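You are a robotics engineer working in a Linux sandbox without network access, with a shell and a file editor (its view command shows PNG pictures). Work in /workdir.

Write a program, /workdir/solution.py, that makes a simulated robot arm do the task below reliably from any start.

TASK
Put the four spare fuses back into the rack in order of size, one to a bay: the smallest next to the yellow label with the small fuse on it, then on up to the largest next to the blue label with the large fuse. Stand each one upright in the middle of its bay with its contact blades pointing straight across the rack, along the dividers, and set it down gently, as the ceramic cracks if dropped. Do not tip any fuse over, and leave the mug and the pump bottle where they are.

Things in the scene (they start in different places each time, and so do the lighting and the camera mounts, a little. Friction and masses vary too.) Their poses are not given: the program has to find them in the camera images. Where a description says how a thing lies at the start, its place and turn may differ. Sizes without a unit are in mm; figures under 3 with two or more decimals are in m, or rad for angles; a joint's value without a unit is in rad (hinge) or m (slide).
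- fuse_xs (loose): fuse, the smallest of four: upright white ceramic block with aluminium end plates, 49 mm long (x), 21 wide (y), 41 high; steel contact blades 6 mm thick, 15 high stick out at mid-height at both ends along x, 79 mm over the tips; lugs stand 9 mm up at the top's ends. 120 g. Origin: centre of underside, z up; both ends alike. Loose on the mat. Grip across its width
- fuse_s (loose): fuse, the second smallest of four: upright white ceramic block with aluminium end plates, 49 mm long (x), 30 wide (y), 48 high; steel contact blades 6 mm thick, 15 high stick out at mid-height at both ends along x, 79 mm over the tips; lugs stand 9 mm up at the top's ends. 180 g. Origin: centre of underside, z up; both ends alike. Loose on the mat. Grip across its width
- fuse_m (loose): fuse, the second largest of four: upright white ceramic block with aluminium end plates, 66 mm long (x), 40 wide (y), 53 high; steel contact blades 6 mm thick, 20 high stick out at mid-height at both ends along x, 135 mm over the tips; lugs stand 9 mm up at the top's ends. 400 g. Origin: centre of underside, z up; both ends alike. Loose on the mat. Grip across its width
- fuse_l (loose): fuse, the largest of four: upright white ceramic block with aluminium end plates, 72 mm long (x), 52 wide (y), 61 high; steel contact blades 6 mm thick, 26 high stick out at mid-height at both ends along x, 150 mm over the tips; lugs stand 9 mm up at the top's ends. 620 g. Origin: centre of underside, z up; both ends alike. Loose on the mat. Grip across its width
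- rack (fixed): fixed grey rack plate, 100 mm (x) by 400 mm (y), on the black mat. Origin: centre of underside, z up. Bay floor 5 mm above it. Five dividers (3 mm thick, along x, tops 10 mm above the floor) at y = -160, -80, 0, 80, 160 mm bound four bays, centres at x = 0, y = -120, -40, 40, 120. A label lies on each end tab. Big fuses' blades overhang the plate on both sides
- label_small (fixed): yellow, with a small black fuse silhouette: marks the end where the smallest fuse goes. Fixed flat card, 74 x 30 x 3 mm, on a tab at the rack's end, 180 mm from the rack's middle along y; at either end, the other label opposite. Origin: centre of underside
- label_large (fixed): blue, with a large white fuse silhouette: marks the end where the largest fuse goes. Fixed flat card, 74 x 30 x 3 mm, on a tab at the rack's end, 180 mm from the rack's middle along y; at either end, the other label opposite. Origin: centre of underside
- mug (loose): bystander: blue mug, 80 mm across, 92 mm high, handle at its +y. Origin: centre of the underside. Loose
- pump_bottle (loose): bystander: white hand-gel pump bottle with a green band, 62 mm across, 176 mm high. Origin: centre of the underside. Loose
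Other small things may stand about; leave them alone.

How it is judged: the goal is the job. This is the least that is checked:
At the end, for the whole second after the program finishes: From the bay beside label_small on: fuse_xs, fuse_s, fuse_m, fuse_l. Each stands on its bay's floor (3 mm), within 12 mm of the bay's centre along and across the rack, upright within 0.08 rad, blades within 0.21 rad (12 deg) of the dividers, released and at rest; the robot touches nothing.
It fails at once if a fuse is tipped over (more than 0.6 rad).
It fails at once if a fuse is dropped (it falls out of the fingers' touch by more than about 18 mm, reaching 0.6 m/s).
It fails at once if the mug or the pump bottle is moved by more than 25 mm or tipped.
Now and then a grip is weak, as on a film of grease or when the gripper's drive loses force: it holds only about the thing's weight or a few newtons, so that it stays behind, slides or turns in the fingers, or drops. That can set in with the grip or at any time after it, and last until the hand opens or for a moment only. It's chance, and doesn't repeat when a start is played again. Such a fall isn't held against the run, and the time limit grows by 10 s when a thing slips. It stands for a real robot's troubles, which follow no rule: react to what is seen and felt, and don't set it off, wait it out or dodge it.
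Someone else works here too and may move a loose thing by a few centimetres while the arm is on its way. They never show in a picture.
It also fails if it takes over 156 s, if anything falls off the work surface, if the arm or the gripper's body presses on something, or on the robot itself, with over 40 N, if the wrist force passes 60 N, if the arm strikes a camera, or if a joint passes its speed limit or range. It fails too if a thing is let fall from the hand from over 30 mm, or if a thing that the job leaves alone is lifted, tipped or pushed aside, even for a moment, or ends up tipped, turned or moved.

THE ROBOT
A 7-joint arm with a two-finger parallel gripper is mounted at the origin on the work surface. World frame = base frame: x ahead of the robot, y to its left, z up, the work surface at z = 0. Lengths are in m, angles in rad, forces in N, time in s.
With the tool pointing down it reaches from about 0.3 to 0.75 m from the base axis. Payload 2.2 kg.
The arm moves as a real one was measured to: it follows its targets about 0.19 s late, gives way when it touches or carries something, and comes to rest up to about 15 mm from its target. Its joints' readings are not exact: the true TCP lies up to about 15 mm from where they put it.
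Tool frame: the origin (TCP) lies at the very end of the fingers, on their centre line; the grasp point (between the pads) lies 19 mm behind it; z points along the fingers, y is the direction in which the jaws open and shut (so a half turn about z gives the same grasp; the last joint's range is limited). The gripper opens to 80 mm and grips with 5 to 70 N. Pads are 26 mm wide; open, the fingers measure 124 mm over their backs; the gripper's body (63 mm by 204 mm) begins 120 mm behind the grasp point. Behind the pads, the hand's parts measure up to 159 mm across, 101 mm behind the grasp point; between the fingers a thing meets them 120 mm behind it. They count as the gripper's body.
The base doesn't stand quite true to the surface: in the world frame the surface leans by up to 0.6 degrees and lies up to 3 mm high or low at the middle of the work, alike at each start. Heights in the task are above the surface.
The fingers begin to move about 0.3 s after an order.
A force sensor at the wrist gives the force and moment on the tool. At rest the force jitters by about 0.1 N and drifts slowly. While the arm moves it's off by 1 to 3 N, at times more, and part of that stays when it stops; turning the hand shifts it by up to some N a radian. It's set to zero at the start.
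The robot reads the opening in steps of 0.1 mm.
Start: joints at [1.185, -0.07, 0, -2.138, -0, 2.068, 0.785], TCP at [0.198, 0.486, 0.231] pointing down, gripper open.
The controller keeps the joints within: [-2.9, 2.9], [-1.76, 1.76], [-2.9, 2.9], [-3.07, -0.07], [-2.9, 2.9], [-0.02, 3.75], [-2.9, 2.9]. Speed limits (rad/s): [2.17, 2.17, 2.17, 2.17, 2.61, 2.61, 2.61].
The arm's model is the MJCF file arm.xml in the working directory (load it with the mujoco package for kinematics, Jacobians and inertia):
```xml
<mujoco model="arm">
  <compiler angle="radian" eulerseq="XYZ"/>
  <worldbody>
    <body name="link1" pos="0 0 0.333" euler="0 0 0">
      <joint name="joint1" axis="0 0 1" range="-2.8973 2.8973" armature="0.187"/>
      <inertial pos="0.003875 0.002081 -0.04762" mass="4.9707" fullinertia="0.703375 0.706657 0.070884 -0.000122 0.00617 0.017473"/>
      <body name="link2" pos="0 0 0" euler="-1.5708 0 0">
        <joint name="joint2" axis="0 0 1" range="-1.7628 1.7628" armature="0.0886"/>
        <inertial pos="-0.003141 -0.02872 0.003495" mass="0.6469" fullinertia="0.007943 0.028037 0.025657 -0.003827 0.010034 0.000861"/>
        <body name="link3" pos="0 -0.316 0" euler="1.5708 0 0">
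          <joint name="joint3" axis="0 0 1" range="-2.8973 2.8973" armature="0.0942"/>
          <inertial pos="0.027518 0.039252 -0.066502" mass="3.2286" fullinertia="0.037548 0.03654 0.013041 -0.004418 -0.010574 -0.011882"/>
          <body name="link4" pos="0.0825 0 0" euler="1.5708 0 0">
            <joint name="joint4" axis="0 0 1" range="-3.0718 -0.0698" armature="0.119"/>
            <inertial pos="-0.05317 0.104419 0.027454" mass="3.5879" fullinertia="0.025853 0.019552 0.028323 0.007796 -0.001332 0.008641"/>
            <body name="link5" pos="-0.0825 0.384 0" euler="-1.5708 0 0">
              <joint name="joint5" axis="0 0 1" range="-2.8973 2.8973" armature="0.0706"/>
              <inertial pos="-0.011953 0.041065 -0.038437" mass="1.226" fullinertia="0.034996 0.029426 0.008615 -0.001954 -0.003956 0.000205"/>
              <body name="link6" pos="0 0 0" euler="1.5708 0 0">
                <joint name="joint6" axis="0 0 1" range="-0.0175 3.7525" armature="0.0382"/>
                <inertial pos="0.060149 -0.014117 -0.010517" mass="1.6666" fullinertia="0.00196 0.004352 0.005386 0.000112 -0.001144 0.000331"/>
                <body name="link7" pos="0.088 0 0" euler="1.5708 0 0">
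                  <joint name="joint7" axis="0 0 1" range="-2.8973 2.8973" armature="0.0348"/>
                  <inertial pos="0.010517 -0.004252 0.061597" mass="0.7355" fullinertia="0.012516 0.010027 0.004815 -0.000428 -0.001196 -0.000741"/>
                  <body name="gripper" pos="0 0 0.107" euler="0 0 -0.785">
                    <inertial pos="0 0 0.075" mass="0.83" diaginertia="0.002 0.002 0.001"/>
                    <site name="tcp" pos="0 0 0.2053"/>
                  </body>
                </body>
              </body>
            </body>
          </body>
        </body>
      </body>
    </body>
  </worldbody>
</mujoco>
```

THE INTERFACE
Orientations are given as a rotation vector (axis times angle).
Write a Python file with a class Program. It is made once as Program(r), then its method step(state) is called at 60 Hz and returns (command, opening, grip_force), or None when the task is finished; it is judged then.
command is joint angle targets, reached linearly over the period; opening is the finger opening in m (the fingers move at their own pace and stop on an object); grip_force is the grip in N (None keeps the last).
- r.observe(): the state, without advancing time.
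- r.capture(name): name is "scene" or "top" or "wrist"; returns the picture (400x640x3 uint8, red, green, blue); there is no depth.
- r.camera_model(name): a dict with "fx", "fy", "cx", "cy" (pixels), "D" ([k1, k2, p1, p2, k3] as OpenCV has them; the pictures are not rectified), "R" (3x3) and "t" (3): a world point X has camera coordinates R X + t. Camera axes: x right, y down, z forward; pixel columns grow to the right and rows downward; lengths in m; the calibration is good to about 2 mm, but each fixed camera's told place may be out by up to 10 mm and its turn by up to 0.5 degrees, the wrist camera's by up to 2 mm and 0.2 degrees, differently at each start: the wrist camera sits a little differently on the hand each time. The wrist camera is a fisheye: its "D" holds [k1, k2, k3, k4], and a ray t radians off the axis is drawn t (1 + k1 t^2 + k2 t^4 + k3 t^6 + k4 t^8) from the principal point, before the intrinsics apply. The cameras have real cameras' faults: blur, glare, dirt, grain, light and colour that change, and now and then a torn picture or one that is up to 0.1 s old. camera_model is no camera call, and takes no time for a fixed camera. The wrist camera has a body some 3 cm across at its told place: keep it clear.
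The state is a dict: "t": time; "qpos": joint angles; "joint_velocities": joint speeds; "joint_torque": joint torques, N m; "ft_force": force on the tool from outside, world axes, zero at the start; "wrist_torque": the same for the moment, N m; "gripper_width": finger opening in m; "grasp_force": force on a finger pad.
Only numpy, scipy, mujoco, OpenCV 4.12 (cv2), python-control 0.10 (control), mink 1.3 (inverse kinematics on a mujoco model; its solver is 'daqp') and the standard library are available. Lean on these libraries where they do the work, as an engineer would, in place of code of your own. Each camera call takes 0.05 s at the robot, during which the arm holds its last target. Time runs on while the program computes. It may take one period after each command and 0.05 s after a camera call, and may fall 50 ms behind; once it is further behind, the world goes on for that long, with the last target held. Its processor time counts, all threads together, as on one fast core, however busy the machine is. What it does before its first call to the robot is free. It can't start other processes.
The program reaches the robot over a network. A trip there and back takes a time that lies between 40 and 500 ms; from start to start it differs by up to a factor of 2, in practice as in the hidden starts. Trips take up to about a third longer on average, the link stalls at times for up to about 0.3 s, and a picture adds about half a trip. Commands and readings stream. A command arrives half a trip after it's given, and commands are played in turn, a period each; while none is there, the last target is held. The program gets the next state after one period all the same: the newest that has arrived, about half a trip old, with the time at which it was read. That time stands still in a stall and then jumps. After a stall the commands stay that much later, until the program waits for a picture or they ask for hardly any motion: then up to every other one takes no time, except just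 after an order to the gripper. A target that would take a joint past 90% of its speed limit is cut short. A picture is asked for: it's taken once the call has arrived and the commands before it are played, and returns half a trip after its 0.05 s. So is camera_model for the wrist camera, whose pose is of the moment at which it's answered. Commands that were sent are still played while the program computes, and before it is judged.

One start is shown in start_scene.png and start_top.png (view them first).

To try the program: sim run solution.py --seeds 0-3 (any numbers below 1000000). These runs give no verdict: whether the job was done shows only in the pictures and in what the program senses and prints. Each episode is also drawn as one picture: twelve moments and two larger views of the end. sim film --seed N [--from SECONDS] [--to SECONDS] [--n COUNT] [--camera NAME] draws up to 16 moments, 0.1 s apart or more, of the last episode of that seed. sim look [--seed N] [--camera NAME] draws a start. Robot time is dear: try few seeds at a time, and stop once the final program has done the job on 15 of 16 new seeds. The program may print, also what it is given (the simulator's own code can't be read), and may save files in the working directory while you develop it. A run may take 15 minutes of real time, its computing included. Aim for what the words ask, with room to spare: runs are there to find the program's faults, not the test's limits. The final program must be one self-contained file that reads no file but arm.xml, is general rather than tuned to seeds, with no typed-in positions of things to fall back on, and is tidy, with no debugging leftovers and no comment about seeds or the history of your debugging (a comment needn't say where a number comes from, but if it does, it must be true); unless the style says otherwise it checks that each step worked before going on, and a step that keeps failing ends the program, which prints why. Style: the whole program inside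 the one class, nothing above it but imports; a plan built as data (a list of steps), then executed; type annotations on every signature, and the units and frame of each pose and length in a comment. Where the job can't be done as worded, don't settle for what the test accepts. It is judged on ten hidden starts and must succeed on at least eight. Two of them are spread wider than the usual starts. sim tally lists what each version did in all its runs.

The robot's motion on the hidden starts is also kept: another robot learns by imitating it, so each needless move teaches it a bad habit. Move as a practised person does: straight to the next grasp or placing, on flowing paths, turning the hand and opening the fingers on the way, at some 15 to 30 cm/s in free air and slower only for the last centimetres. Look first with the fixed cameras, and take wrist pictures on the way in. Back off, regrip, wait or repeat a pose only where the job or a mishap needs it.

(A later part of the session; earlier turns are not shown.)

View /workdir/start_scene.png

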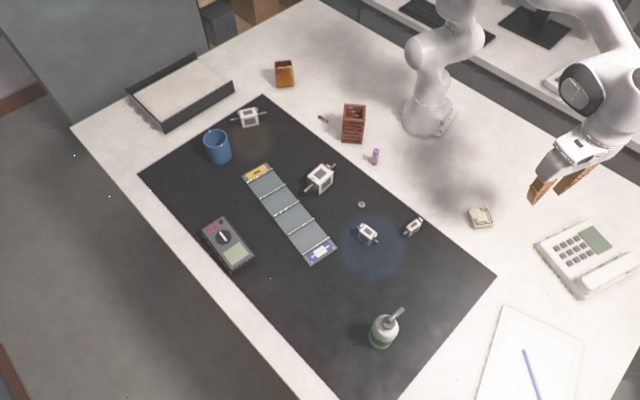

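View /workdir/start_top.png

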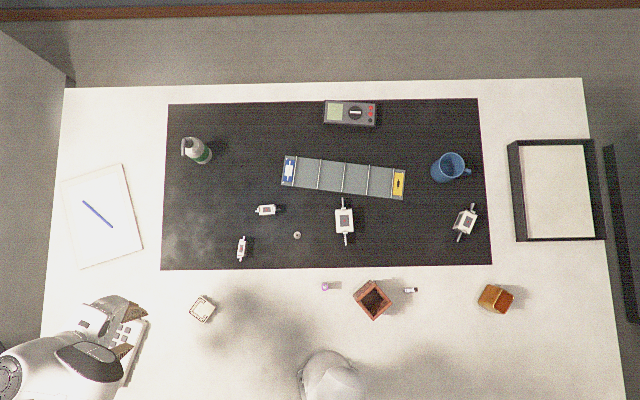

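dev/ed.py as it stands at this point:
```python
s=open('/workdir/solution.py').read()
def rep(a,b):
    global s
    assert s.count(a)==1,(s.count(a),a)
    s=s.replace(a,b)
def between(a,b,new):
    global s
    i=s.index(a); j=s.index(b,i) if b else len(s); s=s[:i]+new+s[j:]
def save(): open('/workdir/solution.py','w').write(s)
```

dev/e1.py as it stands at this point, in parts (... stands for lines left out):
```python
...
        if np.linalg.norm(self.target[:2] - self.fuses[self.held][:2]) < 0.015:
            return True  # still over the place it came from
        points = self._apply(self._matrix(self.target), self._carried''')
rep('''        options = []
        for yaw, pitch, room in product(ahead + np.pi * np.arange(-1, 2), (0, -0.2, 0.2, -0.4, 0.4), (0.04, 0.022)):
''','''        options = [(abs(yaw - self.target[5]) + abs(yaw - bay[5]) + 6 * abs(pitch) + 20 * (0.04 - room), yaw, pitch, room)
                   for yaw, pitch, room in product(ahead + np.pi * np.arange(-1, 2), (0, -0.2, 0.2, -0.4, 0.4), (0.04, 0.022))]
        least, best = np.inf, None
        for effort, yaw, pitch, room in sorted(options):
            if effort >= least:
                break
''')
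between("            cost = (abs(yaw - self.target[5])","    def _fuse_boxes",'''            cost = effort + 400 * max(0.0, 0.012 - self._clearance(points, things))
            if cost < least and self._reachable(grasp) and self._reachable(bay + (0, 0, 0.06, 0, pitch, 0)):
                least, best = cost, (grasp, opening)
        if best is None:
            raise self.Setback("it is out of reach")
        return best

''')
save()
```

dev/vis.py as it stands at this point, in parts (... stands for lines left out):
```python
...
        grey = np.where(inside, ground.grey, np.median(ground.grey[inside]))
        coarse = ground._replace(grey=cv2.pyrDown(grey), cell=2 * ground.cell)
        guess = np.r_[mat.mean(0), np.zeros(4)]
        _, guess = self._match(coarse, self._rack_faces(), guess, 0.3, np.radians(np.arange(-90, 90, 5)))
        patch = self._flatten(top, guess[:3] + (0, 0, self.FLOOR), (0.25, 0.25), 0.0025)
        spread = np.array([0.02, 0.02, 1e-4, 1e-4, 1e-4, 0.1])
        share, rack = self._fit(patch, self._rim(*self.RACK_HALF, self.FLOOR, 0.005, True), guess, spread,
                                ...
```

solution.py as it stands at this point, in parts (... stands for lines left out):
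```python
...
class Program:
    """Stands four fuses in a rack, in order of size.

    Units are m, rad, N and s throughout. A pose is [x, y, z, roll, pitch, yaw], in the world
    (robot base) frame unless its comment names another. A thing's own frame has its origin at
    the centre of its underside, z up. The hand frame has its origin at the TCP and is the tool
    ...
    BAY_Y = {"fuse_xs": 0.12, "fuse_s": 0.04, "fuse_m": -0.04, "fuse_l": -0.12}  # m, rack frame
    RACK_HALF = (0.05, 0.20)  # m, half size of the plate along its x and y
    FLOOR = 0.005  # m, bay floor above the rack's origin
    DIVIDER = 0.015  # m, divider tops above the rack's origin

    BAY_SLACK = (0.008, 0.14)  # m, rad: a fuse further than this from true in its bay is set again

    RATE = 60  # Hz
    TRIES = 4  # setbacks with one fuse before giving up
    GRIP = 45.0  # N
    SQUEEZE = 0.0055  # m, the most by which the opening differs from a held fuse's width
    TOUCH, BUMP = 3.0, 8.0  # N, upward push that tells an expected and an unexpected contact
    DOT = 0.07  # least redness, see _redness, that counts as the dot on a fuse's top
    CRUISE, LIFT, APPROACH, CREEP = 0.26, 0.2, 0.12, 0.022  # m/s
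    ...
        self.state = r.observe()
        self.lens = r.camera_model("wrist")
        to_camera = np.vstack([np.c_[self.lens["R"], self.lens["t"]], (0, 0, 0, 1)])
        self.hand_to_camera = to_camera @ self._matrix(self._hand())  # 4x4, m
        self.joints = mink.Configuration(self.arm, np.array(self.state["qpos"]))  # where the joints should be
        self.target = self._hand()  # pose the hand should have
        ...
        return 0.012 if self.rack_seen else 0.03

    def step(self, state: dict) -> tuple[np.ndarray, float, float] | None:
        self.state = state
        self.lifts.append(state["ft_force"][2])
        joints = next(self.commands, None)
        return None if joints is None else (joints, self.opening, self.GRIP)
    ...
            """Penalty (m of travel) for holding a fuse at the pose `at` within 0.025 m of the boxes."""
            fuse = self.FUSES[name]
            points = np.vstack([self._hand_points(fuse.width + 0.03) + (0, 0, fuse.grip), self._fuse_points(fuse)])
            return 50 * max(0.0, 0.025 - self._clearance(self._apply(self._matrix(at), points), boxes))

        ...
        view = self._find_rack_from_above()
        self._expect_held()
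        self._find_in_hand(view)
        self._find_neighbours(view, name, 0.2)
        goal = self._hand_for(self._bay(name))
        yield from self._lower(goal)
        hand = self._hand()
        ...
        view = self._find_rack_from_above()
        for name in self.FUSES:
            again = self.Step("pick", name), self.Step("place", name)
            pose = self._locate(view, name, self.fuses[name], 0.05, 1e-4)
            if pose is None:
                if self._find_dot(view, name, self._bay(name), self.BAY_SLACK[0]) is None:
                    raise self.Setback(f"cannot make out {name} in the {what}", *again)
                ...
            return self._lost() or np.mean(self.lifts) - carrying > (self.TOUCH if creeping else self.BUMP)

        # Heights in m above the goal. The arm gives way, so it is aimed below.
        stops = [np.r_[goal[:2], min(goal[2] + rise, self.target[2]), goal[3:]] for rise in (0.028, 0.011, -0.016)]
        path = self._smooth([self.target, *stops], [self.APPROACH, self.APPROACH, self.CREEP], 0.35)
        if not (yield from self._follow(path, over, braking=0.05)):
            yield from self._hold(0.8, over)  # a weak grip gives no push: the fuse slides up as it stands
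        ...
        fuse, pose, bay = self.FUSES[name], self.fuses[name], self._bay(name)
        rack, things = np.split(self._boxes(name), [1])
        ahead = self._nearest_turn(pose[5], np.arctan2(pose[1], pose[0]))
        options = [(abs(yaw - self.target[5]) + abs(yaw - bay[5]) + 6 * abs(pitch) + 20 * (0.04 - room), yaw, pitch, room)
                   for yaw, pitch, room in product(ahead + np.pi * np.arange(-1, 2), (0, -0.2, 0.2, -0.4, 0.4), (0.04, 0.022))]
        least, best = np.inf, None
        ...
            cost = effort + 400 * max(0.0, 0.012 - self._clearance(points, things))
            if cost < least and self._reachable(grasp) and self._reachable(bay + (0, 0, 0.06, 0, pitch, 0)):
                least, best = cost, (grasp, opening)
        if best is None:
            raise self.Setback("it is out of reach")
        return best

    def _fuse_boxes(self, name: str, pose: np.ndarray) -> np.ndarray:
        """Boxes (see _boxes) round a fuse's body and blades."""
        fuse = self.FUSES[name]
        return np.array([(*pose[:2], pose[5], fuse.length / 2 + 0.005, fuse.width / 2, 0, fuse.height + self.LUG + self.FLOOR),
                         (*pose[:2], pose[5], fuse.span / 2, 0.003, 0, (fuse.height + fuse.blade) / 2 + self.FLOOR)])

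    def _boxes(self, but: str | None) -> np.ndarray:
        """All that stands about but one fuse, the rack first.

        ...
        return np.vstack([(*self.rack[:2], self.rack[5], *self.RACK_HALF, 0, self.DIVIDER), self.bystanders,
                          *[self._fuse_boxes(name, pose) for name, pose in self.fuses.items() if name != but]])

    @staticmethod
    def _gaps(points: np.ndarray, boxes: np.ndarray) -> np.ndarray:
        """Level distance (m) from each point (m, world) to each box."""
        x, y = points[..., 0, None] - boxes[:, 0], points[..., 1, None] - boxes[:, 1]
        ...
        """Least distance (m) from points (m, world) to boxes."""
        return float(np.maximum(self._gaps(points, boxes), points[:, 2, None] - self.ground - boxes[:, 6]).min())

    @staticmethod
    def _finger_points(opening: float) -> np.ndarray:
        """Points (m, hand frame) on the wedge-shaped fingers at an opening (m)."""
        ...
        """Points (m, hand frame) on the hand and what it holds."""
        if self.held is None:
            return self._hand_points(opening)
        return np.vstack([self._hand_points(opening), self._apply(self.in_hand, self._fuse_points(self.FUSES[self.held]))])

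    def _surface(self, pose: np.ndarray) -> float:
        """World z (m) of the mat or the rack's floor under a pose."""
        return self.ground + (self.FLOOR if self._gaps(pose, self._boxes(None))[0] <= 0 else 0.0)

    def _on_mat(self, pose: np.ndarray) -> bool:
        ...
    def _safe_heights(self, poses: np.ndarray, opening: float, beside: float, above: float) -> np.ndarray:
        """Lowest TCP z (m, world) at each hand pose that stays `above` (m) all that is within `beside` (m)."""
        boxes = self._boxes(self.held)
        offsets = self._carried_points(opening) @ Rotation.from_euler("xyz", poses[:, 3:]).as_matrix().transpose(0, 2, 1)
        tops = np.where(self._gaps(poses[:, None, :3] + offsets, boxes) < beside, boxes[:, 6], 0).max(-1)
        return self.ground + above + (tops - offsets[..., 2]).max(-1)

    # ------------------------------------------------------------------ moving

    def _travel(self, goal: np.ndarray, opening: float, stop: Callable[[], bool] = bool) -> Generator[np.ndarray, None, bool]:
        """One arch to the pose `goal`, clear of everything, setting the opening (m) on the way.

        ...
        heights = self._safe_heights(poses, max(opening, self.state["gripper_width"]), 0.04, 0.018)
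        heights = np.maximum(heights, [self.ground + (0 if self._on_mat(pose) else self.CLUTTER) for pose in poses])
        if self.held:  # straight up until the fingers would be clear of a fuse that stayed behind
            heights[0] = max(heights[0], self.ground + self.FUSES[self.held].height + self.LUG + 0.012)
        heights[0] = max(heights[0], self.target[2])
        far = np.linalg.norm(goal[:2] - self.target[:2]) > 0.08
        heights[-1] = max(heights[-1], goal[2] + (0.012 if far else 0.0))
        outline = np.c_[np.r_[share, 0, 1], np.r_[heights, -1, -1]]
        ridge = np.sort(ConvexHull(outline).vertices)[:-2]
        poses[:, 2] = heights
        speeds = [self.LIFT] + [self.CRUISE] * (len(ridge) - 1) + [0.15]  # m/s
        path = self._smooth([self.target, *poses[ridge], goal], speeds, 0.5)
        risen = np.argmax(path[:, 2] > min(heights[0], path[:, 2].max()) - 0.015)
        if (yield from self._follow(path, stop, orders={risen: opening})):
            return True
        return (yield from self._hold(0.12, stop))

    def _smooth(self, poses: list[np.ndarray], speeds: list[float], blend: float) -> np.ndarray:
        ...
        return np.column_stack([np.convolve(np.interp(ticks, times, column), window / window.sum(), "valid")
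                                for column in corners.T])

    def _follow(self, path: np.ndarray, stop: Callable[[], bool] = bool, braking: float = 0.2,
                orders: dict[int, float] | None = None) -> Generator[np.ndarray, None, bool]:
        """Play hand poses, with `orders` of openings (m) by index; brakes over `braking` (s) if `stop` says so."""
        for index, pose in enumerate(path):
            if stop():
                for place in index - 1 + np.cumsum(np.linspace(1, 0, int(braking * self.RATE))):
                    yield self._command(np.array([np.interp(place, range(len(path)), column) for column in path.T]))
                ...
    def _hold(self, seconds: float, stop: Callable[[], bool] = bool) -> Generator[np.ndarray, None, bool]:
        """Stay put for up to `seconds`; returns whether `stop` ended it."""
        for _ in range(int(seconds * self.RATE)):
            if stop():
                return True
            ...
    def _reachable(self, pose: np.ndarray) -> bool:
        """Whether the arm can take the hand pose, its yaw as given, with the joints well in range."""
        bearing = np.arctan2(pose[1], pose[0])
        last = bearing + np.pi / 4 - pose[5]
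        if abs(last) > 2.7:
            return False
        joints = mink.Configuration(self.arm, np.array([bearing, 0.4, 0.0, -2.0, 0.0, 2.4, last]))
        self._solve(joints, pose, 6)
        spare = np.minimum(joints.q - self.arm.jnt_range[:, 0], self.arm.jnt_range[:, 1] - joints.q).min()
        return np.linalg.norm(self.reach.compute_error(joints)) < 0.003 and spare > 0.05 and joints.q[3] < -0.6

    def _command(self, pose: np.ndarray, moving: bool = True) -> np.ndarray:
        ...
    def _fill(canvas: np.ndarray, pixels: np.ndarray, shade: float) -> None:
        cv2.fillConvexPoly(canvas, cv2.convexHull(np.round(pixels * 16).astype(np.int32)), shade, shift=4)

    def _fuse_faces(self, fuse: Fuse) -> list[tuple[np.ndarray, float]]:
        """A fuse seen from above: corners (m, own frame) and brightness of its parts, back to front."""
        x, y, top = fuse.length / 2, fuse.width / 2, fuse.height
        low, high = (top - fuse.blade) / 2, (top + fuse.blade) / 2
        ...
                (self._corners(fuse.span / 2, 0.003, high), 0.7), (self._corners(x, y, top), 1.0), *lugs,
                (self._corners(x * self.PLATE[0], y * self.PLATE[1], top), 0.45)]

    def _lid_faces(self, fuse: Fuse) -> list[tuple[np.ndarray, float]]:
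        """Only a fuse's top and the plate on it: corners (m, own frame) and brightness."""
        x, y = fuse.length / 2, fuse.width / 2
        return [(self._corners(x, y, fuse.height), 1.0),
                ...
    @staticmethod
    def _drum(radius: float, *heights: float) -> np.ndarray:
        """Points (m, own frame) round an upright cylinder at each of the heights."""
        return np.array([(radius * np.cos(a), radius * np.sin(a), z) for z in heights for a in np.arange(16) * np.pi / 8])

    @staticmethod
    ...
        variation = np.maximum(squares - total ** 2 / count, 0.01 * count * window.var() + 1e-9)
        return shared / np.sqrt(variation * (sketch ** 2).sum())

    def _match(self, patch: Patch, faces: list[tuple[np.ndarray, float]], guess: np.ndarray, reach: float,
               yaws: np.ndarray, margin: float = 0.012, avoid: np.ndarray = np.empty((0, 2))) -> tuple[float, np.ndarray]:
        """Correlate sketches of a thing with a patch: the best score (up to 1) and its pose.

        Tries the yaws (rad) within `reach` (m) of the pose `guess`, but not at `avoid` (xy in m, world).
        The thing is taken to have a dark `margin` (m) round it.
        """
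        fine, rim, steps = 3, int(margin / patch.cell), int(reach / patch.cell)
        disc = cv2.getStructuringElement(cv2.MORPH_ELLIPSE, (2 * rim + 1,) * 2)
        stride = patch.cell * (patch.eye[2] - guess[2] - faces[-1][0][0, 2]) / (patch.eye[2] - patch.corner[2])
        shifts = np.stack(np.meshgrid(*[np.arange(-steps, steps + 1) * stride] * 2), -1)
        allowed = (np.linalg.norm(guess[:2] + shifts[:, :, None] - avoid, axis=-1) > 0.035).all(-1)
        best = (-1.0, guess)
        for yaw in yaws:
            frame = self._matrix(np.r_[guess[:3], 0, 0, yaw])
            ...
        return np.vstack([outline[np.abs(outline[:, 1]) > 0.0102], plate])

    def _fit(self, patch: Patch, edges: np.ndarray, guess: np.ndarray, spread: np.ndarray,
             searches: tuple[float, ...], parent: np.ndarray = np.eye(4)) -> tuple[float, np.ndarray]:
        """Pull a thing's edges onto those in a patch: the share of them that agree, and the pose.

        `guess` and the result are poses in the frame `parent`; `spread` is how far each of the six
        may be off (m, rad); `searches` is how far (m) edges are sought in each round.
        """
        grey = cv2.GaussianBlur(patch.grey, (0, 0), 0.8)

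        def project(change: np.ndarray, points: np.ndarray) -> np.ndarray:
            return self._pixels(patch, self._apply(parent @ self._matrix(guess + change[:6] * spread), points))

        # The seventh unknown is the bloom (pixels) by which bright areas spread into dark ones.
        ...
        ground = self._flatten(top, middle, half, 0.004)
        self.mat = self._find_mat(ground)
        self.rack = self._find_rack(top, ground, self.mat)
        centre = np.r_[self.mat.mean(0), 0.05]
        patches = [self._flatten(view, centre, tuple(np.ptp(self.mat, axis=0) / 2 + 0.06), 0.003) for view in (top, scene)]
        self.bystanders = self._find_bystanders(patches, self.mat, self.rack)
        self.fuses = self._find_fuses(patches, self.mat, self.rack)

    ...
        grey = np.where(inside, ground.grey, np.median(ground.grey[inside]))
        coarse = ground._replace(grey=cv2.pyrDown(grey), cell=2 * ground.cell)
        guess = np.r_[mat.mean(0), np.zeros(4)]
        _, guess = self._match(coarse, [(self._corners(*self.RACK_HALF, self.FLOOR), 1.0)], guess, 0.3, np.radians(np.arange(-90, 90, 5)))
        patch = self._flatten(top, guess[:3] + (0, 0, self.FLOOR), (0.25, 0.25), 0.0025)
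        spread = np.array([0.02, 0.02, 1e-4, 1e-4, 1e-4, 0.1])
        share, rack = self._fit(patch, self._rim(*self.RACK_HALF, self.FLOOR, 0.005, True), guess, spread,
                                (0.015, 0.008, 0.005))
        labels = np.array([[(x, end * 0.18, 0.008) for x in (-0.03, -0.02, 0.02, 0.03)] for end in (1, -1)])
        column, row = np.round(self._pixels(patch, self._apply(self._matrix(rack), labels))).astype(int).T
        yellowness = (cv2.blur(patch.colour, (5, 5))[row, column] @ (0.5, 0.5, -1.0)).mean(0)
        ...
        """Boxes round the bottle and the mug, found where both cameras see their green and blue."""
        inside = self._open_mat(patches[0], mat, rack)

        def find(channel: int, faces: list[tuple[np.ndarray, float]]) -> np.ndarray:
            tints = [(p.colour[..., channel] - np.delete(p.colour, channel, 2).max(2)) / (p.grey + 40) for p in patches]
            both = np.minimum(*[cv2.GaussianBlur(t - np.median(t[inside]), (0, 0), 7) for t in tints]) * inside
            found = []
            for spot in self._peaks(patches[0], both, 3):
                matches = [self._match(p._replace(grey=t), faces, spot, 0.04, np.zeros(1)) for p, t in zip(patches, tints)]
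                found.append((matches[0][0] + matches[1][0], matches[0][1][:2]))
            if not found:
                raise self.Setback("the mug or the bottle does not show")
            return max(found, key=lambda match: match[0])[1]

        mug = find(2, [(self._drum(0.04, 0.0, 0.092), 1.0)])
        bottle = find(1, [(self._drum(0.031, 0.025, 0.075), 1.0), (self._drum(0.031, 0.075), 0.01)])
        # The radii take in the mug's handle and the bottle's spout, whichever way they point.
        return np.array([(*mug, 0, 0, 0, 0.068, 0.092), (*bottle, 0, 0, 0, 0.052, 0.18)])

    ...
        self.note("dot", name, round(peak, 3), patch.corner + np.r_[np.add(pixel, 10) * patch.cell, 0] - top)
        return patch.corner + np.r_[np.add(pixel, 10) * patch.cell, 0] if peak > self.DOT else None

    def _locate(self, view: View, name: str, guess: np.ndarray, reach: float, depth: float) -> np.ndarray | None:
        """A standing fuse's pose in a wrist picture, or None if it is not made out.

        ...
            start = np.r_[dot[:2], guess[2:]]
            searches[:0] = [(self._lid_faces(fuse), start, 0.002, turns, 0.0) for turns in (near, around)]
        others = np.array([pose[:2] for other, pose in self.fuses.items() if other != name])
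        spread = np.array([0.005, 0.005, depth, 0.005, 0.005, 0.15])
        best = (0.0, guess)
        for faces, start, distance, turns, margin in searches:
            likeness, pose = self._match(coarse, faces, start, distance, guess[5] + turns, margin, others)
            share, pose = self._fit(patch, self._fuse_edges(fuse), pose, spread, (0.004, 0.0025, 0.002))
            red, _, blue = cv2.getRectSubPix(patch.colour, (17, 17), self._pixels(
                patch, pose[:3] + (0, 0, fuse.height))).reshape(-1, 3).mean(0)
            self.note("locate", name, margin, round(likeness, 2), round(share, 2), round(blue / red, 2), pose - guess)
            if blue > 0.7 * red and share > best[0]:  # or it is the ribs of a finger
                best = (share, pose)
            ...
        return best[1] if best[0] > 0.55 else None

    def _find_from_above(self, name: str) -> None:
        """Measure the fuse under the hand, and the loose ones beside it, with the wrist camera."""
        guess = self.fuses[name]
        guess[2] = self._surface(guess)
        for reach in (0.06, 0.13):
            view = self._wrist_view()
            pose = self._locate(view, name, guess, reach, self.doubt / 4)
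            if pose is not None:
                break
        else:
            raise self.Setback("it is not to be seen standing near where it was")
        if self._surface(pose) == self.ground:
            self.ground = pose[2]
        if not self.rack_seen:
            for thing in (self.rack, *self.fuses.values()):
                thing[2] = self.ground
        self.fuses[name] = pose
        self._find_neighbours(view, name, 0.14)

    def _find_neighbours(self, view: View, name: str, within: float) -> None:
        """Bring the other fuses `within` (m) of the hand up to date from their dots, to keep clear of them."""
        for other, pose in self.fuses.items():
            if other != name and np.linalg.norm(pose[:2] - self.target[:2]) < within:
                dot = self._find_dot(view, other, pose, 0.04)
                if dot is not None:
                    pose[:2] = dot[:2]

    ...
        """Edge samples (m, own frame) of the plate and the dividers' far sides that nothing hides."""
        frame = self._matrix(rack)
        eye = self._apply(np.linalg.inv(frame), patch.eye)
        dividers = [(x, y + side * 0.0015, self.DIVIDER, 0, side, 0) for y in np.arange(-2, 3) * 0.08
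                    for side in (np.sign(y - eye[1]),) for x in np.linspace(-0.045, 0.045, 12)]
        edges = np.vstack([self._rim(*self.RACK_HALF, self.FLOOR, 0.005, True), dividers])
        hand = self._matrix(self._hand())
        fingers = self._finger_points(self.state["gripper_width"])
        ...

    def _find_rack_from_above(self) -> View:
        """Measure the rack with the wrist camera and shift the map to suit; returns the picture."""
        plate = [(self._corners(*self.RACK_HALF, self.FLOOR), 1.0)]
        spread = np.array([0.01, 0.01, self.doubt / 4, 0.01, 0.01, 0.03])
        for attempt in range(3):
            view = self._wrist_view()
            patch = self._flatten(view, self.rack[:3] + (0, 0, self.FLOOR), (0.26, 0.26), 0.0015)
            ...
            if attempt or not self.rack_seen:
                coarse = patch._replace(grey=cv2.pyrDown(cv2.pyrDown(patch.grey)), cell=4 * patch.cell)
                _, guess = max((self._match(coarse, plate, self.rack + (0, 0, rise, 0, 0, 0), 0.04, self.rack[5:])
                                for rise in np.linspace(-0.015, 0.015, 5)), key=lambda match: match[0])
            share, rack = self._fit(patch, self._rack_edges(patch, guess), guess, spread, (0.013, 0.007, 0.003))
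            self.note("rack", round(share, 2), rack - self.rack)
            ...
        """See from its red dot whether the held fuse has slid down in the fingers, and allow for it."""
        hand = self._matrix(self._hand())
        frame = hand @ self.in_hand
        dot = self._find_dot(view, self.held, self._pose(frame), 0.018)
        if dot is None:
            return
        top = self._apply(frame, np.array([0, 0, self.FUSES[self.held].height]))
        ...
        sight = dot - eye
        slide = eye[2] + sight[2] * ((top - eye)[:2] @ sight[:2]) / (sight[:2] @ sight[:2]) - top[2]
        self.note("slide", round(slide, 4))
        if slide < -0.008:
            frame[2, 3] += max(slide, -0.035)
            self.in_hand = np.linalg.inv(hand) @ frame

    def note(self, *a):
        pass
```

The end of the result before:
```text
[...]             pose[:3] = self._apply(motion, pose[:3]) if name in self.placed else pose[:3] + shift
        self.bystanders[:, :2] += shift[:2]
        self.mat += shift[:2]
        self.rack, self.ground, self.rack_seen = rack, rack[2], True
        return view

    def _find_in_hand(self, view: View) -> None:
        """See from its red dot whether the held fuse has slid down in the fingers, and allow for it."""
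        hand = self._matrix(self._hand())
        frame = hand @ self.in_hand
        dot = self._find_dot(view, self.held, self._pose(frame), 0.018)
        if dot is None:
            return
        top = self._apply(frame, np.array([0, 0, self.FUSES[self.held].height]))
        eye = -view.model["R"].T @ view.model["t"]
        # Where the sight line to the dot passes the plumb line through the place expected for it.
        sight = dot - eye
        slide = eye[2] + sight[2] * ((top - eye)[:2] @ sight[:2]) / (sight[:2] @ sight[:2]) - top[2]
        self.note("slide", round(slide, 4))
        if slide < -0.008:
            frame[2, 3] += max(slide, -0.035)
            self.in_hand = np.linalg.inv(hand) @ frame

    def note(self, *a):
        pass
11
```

```bash
cd /workdir; cat > dev/e5.py <<'E'
import ed,re
from ed import *
rep('''    Units are m, rad, N and s throughout. A pose''','''    The fixed cameras give a map, from which a list of steps is planned. On the way in to each fuse
    and each bay a wrist picture ties the map to the hand, and touch-down is found by feel.

    Units are m, rad, N and s throughout. A pose''')
rep("    DIVIDER = 0.015  # m, divider tops above the rack's origin\n\n","    DIVIDER = 0.015  # m, divider tops above the rack's origin\n")
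rep("    FUSES = {",'''    Faces = list[tuple[np.ndarray, float]]  # a sketch: corners (m, own frame) and brightness, back to front
    Motion = Generator[np.ndarray, None, bool]  # yields joint targets (rad); returns whether it was stopped

    FUSES = {''')
ed.s=ed.s.replace("-> list[tuple[np.ndarray, float]]","-> Faces").replace("faces: list[tuple[np.ndarray, float]]) -> np.ndarray","faces: Program.Faces) -> np.ndarray").replace("faces: list[tuple[np.ndarray, float]]","faces: Faces").replace("-> Generator[np.ndarray, None, bool]","-> Motion").replace("stop: Callable[[], bool] = bool","stop: Callable[[], bool] | None = None").replace("            if stop():","            if stop and stop():")
rep("    GRIP = 45.0  # N\n","    GRIP = 45.0  # N\n    PAD = 0.019  # m, grasp point above the TCP, hand frame\n")
rep('''        self.state = state
        self.lifts.append''','''        """One period: joint targets (rad), opening (m) and grip (N), or None when finished."""
        self.state = state
        self.lifts.append''')
rep('''        stops = [np.r_[goal[:2], min(goal[2] + rise, self.target[2]), goal[3:]] for rise in (0.028, 0.011, -0.016)]
''','''        rises = (0.028, 0.011, min(-0.016, self._surface(goal) + 0.002 - goal[2]))
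        stops = [np.r_[goal[:2], min(goal[2] + rise, self.target[2]), goal[3:]] for rise in rises]
''')
between("        options = [(abs(yaw","        if best is None:",'''        options = []
        # Yaw and lean in rad, spare opening in m.
        for yaw, pitch, room in product(ahead + np.pi * np.arange(-1, 2), (0, -0.2, 0.2, -0.4, 0.4), (0.04, 0.022)):
            effort = abs(yaw - self.target[5]) + abs(yaw - bay[5]) + 6 * abs(pitch) + 20 * (0.04 - room)
            options.append((effort, yaw, pitch, min(0.08, fuse.width + room)))
        least, best = np.inf, None
        for effort, yaw, pitch, opening in sorted(options):
            if effort >= least:
                break
            pads = np.r_[pose[:2], pose[2] + fuse.grip + self.PAD, 0.0, pitch, yaw]  # pose of the grasp point
            grasp = np.r_[self._apply(self._matrix(pads), np.array([0, 0, -self.PAD])), pads[3:]]
            points = self._apply(self._matrix(grasp), self._hand_points(opening))
            if self._clearance(points, rack) < 0.006:  # m
                grasp[2] = max(grasp[2], self.ground + self.DIVIDER + 0.005)  # m, world: above the dividers
            cost = effort + 400 * max(0.0, 0.012 - self._clearance(points, things))  # 0.012 m of room is enough
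            over_bay = bay + (0, 0, 0.06, 0, pitch, 0)  # pose of the hand, which keeps its lean
            if cost < least and self._reachable(grasp) and self._reachable(over_bay):
                least, best = cost, (grasp, opening)
''')
between('        """Boxes (see _boxes) round a fuse','    def _boxes(','''        """Boxes (see _boxes) round a fuse's body with its lugs, and its blades; high enough for the rack."""
        fuse = self.FUSES[name]
        body = (fuse.length / 2 + 0.005, fuse.width / 2, 0, self.FLOOR + fuse.height + self.LUG)  # m
        blades = (fuse.span / 2, 0.003, 0, self.FLOOR + (fuse.height + fuse.blade) / 2)  # m
        return np.array([(*pose[:2], pose[5], *sizes) for sizes in (body, blades)])

''')
rep('''        return np.vstack([self._hand_points(opening), self._apply(self.in_hand, self._fuse_points(self.FUSES[self.held]))])
''','''        held = self._apply(self.in_hand, self._fuse_points(self.FUSES[self.held]))
        return np.vstack([self._hand_points(opening), held])

    def _over_rack(self, pose: np.ndarray) -> bool:
        return self._gaps(pose, self._boxes(None))[0] <= 0
''')
rep("(self.FLOOR if self._gaps(pose, self._boxes(None))[0] <= 0 else 0.0)","(self.FLOOR if self._over_rack(pose) else 0.0)")
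rep("if self._surface(pose) == self.ground:","if not self._over_rack(pose):")
rep('''        offsets = self._carried_points(opening) @ Rotation.from_euler("xyz", poses[:, 3:]).as_matrix().transpose(0, 2, 1)
''','''        turns = Rotation.from_euler("xyz", poses[:, 3:]).as_matrix()
        offsets = self._carried_points(opening) @ turns.transpose(0, 2, 1)  # m, from the TCP along the world's axes
''')
rep("self.FUSES[self.held].height + self.LUG + 0.012)\n","self.FUSES[self.held].height + self.LUG + 0.012)  # m\n")
rep('''self.target[:2]) > 0.08
        heights[-1] = max(heights[-1], goal[2] + (0.012 if far else 0.0))
        outline =''','''self.target[:2]) > 0.08  # m
        heights[-1] = max(heights[-1], goal[2] + (0.012 if far else 0.0))  # m, so as to curve into the descent
        # The arch is the upper side of the convex hull of these heights (m, world).
        outline =''')
rep("path[:, 2].max()) - 0.015)\n","path[:, 2].max()) - 0.015)  # m short of the first height\n")
rep("        return (yield from self._hold(0.12, stop))","        return (yield from self._hold(0.12, stop))  # s, for the lagging arm to arrive")
rep("        last = bearing + np.pi / 4 - pose[5]\n","        last = bearing + np.pi / 4 - pose[5]  # rad, about where the last joint has to be\n")
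rep("        return np.linalg.norm(self.reach.compute_error(joints)) < 0.003 and spare > 0.05 and joints.q[3] < -0.6","        arrived = np.linalg.norm(self.reach.compute_error(joints)) < 0.003  # m and rad\n        return arrived and spare > 0.05 and joints.q[3] < -0.6  # rad; the elbow stays bent")
rep("        return np.array([(radius * np.cos(a), radius * np.sin(a), z) for z in heights for a in np.arange(16) * np.pi / 8])","        angles = np.arange(16) * np.pi / 8\n        return np.array([(radius * np.cos(a), radius * np.sin(a), z) for z in heights for a in angles])")
rep('''reach: float,
               yaws: np.ndarray, margin: float = 0.012, avoid''','''reach: float, yaws: np.ndarray,
               margin: float = 0.012, avoid''')
rep("        fine, rim, steps = 3, int(margin / patch.cell), int(reach / patch.cell)\n","        fine, rim, steps = 3, int(margin / patch.cell), int(reach / patch.cell)  # pixels\n")
rep("        shifts = np.stack(np.meshgrid(*[np.arange(-steps, steps + 1) * stride] * 2), -1)\n","        shifts = np.stack(np.meshgrid(*[np.arange(-steps, steps + 1) * stride] * 2), -1)  # m, world xy\n")
rep("> 0.035).all(-1)\n","> 0.035).all(-1)  # m\n")
rep("searches: tuple[float, ...], parent: np.ndarray = np.eye(4))","searches: tuple[float, ...])")
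rep('''        `guess` and the result are poses in the frame `parent`; `spread` is how far each of the six
        may be off (m, rad); `searches` is how far (m) edges are sought in each round.''','''        `spread` is how far each of the six values of the pose `guess` may be off (m, rad);
        `searches` is how far (m) edges are sought in each round.''')
rep("parent @ self._matrix","self._matrix")
between("        centre = np.r_[self.mat.mean(0), 0.05]","        self.bystanders = self._find_b",'''        centre = np.r_[self.mat.mean(0), 0.05]  # m, world: at about the height of the fuses' tops
        half = tuple(np.ptp(self.mat, axis=0) / 2 + 0.06)  # m
        patches = [self._flatten(view, centre, half, 0.003) for view in (top, scene)]
''')
rep("        _, guess = self._match(coarse, [(self._corners(*self.RACK_HALF, self.FLOOR), 1.0)], guess, 0.3, np.radians(np.arange(-90, 90, 5)))\n","        _, guess = self._match(coarse, self._rack_faces(), guess, 0.3, np.radians(np.arange(-90, 90, 5)))\n")
rep("        plate = [(self._corners(*self.RACK_HALF, self.FLOOR), 1.0)]\n","        plate = self._rack_faces()\n")
rep("    @staticmethod\n    def _drum",'''    def _rack_faces(self) -> Faces:
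        return [(self._corners(*self.RACK_HALF, self.FLOOR), 1.0)]

    @staticmethod
    def _drum''')
rep('"""A fuse seen from above: corners (m, own frame) and brightness of its parts, back to front."""','"""A fuse seen from above: blades, body, lugs and plate (m, own frame)."""')
rep('''"""Only a fuse's top and the plate on it: corners (m, own frame) and brightness."""''','''"""Only a fuse's top and the plate on it (m, own frame)."""''')
rep("1e-4, 1e-4, 1e-4, 0.1])\n","1e-4, 1e-4, 1e-4, 0.1])  # m, rad\n")
rep("        labels = np.array(","        # Points (m, rack frame) on the two labels, beside their silhouettes.\n        labels = np.array(")
rep('''                matches = [self._match(p._replace(grey=t), faces, spot, 0.04, np.zeros(1)) for p, t in zip(patches, tints)]
                found.append((matches[0][0] + matches[1][0], matches[0][1][:2]))
''','''                (above, pose), (aside, _) = (self._match(p._replace(grey=t), faces, spot, 0.04, np.zeros(1))
                                             for p, t in zip(patches, tints))
                found.append((above + aside, pose[:2]))
''')
rep("Program.Faces) -> np.ndarray:\n",'Program.Faces) -> np.ndarray:\n            """World xy (m) of the thing that has this shape in this colour channel."""\n')
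rep("        mug = find(2,","        # The mug's wall and the bottle's band (m, own frame).\n        mug = find(2,")
rep("# The radii take in","# The radii (m) take in")
rep("        spread = np.array([0.005, 0.005, depth, 0.005, 0.005, 0.15])\n","        spread = np.array([0.005, 0.005, depth, 0.005, 0.005, 0.15])  # m, rad\n")
rep("0.01, 0.01, 0.03])\n","0.01, 0.01, 0.03])  # m, rad\n")
rep("likeness, pose = self._match(coarse, faces, start","_, pose = self._match(coarse, faces, start")
rep('''            red, _, blue = cv2.getRectSubPix(patch.colour, (17, 17), self._pixels(
                patch, pose[:3] + (0, 0, fuse.height))).reshape(-1, 3).mean(0)
''','''            middle = self._pixels(patch, pose[:3] + (0, 0, fuse.height))
            red, _, blue = cv2.getRectSubPix(patch.colour, (17, 17), middle).mean((0, 1))
''')
rep("        for reach in (0.06, 0.13):\n","        for reach in (0.06, 0.13):  # m\n")
rep("and the loose ones beside it,","and those beside it,")
rep('''        dividers = [(x, y + side * 0.0015, self.DIVIDER, 0, side, 0) for y in np.arange(-2, 3) * 0.08
                    for side in (np.sign(y - eye[1]),) for x in np.linspace(-0.045, 0.045, 12)]
''','''        places = np.arange(-2, 3) * 0.08  # m, rack frame: the dividers' y
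        dividers = [(x, y + side * 0.0015, self.DIVIDER, 0, side, 0)
                    for y, side in zip(places, np.sign(places - eye[1])) for x in np.linspace(-0.045, 0.045, 12)]
''')
rep("        if slide < -0.008:\n","        if slide < -0.008:  # m; less is within the measuring error\n")
rep("for rise in np.linspace(-0.015, 0.015, 5)), key=lambda match: match[0])","for rise in np.linspace(-0.015, 0.015, 5)), key=lambda match: match[0])  # m")
rep("        self._find_neighbours(view, name, 0.2)\n","        self._find_neighbours(view, name, 0.2)  # m\n")
rep("        self._find_neighbours(view, name, 0.14)\n","        self._find_neighbours(view, name, 0.14)  # m\n")
rep("dot = self._find_dot(view, other, pose, 0.04)\n","dot = self._find_dot(view, other, pose, 0.04)  # m\n")
rep("self._pose(frame), 0.018)\n","self._pose(frame), 0.018)  # m\n")
rep("self.fuses[name], 0.05, 1e-4)\n","self.fuses[name], 0.05, 1e-4)  # m; the floor fixes its height\n")
rep("\n    def note(self, *a):\n        pass\n","")
ed.s=re.sub(r"^ *self\.(note\(|dbg).*\n","",ed.s,flags=re.M)
save()
E
(cd dev; python e5.py); awk 'length>120{print FNR": "$0}' solution.py; python -m pyflakes solution.py 2>&1 | head; wc -l solution.py
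cat > dev/slack.txt <<'E'

Logged = Program
class Program(Logged):
    n=0; weak=False; done=None
    def step(s,st):
        o=Logged.step(s,st)
        if o is None: return o
        s.done=s.done or set()
        s.n=s.n+1 if s.held else 0
        if s.held and s.held not in s.done and s.n=={'fuse_xs':55,'fuse_s':25,'fuse_l':1}.get(s.held): s.weak=True; s.done.add(s.held); print('weaken',s.held,st['t'])
        if o[1]>0: s.weak=False
        return o[0],o[1],(5.0 if s.weak else o[2])
E
cat solution.py dev/tail.txt dev/slack.txt > dev/slack.py; mv data/r_* data/old; sim run dev/slack.py --seeds 20-21
```

```text
1031 solution.py
seed 20: ran (51.26 s, 0.45 s of it while the program computed)
  peaks (forces smoothed over 0.04 s; joint_speed as a share of its limit): {'wrist_N': 8.29, 'joint_speed': 0.5}; upsets: ['fuse_xs was moved 26 mm at 2.7 s']
  printed:
    weaken fuse_xs 6.6333
    weaken fuse_l 24.65
    28.3 s: place fuse_l: the grip went slack, so it was set down
    weaken fuse_s 41.3667
    41.8 s: place fuse_s: it slipped out of the fingers
    fuse_xs: -1.0 mm across, -0.6 mm along, +0.5 deg off
    fuse_s: +2.0 mm across, -0.5 mm along, -0.0 deg off
    fuse_m: -0.7 mm across, +1.4 mm along, -0.2 deg off
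    fuse_l: +1.6 mm across, -2.8 mm along, -0.0 deg off
    done: the four fuses stand in their bays
    log -0.0305
seed 21: ran (50.72 s, 0.52 s of it while the program computed)
  peaks (forces smoothed over 0.04 s; joint_speed as a share of its limit): {'wrist_N': 18.82, 'joint_speed': 0.63}
  printed:
    weaken fuse_xs 6.025
    weaken fuse_l 14.325
    16.7 s: place fuse_l: the grip went slack, so it was set down
    36.1 s: pick fuse_s: the fingers met something on the way down
    weaken fuse_s 39.4417
    44.2 s: place fuse_s: it did not come down in the middle of the bay's floor
    46.9 s: place fuse_s: it did not come down in the middle of the bay's floor
    49.3 s: place fuse_s: it did not come down in the middle of the bay's floor
    stopped: place fuse_s keeps failing: it did not come down in the middle of the bay's floor
    log -0.0060
seed 20 drawn, picture: /workdir/pics/film_29_20.png
seed 21 drawn, picture: /workdir/pics/film_29_21.png
2 run
```

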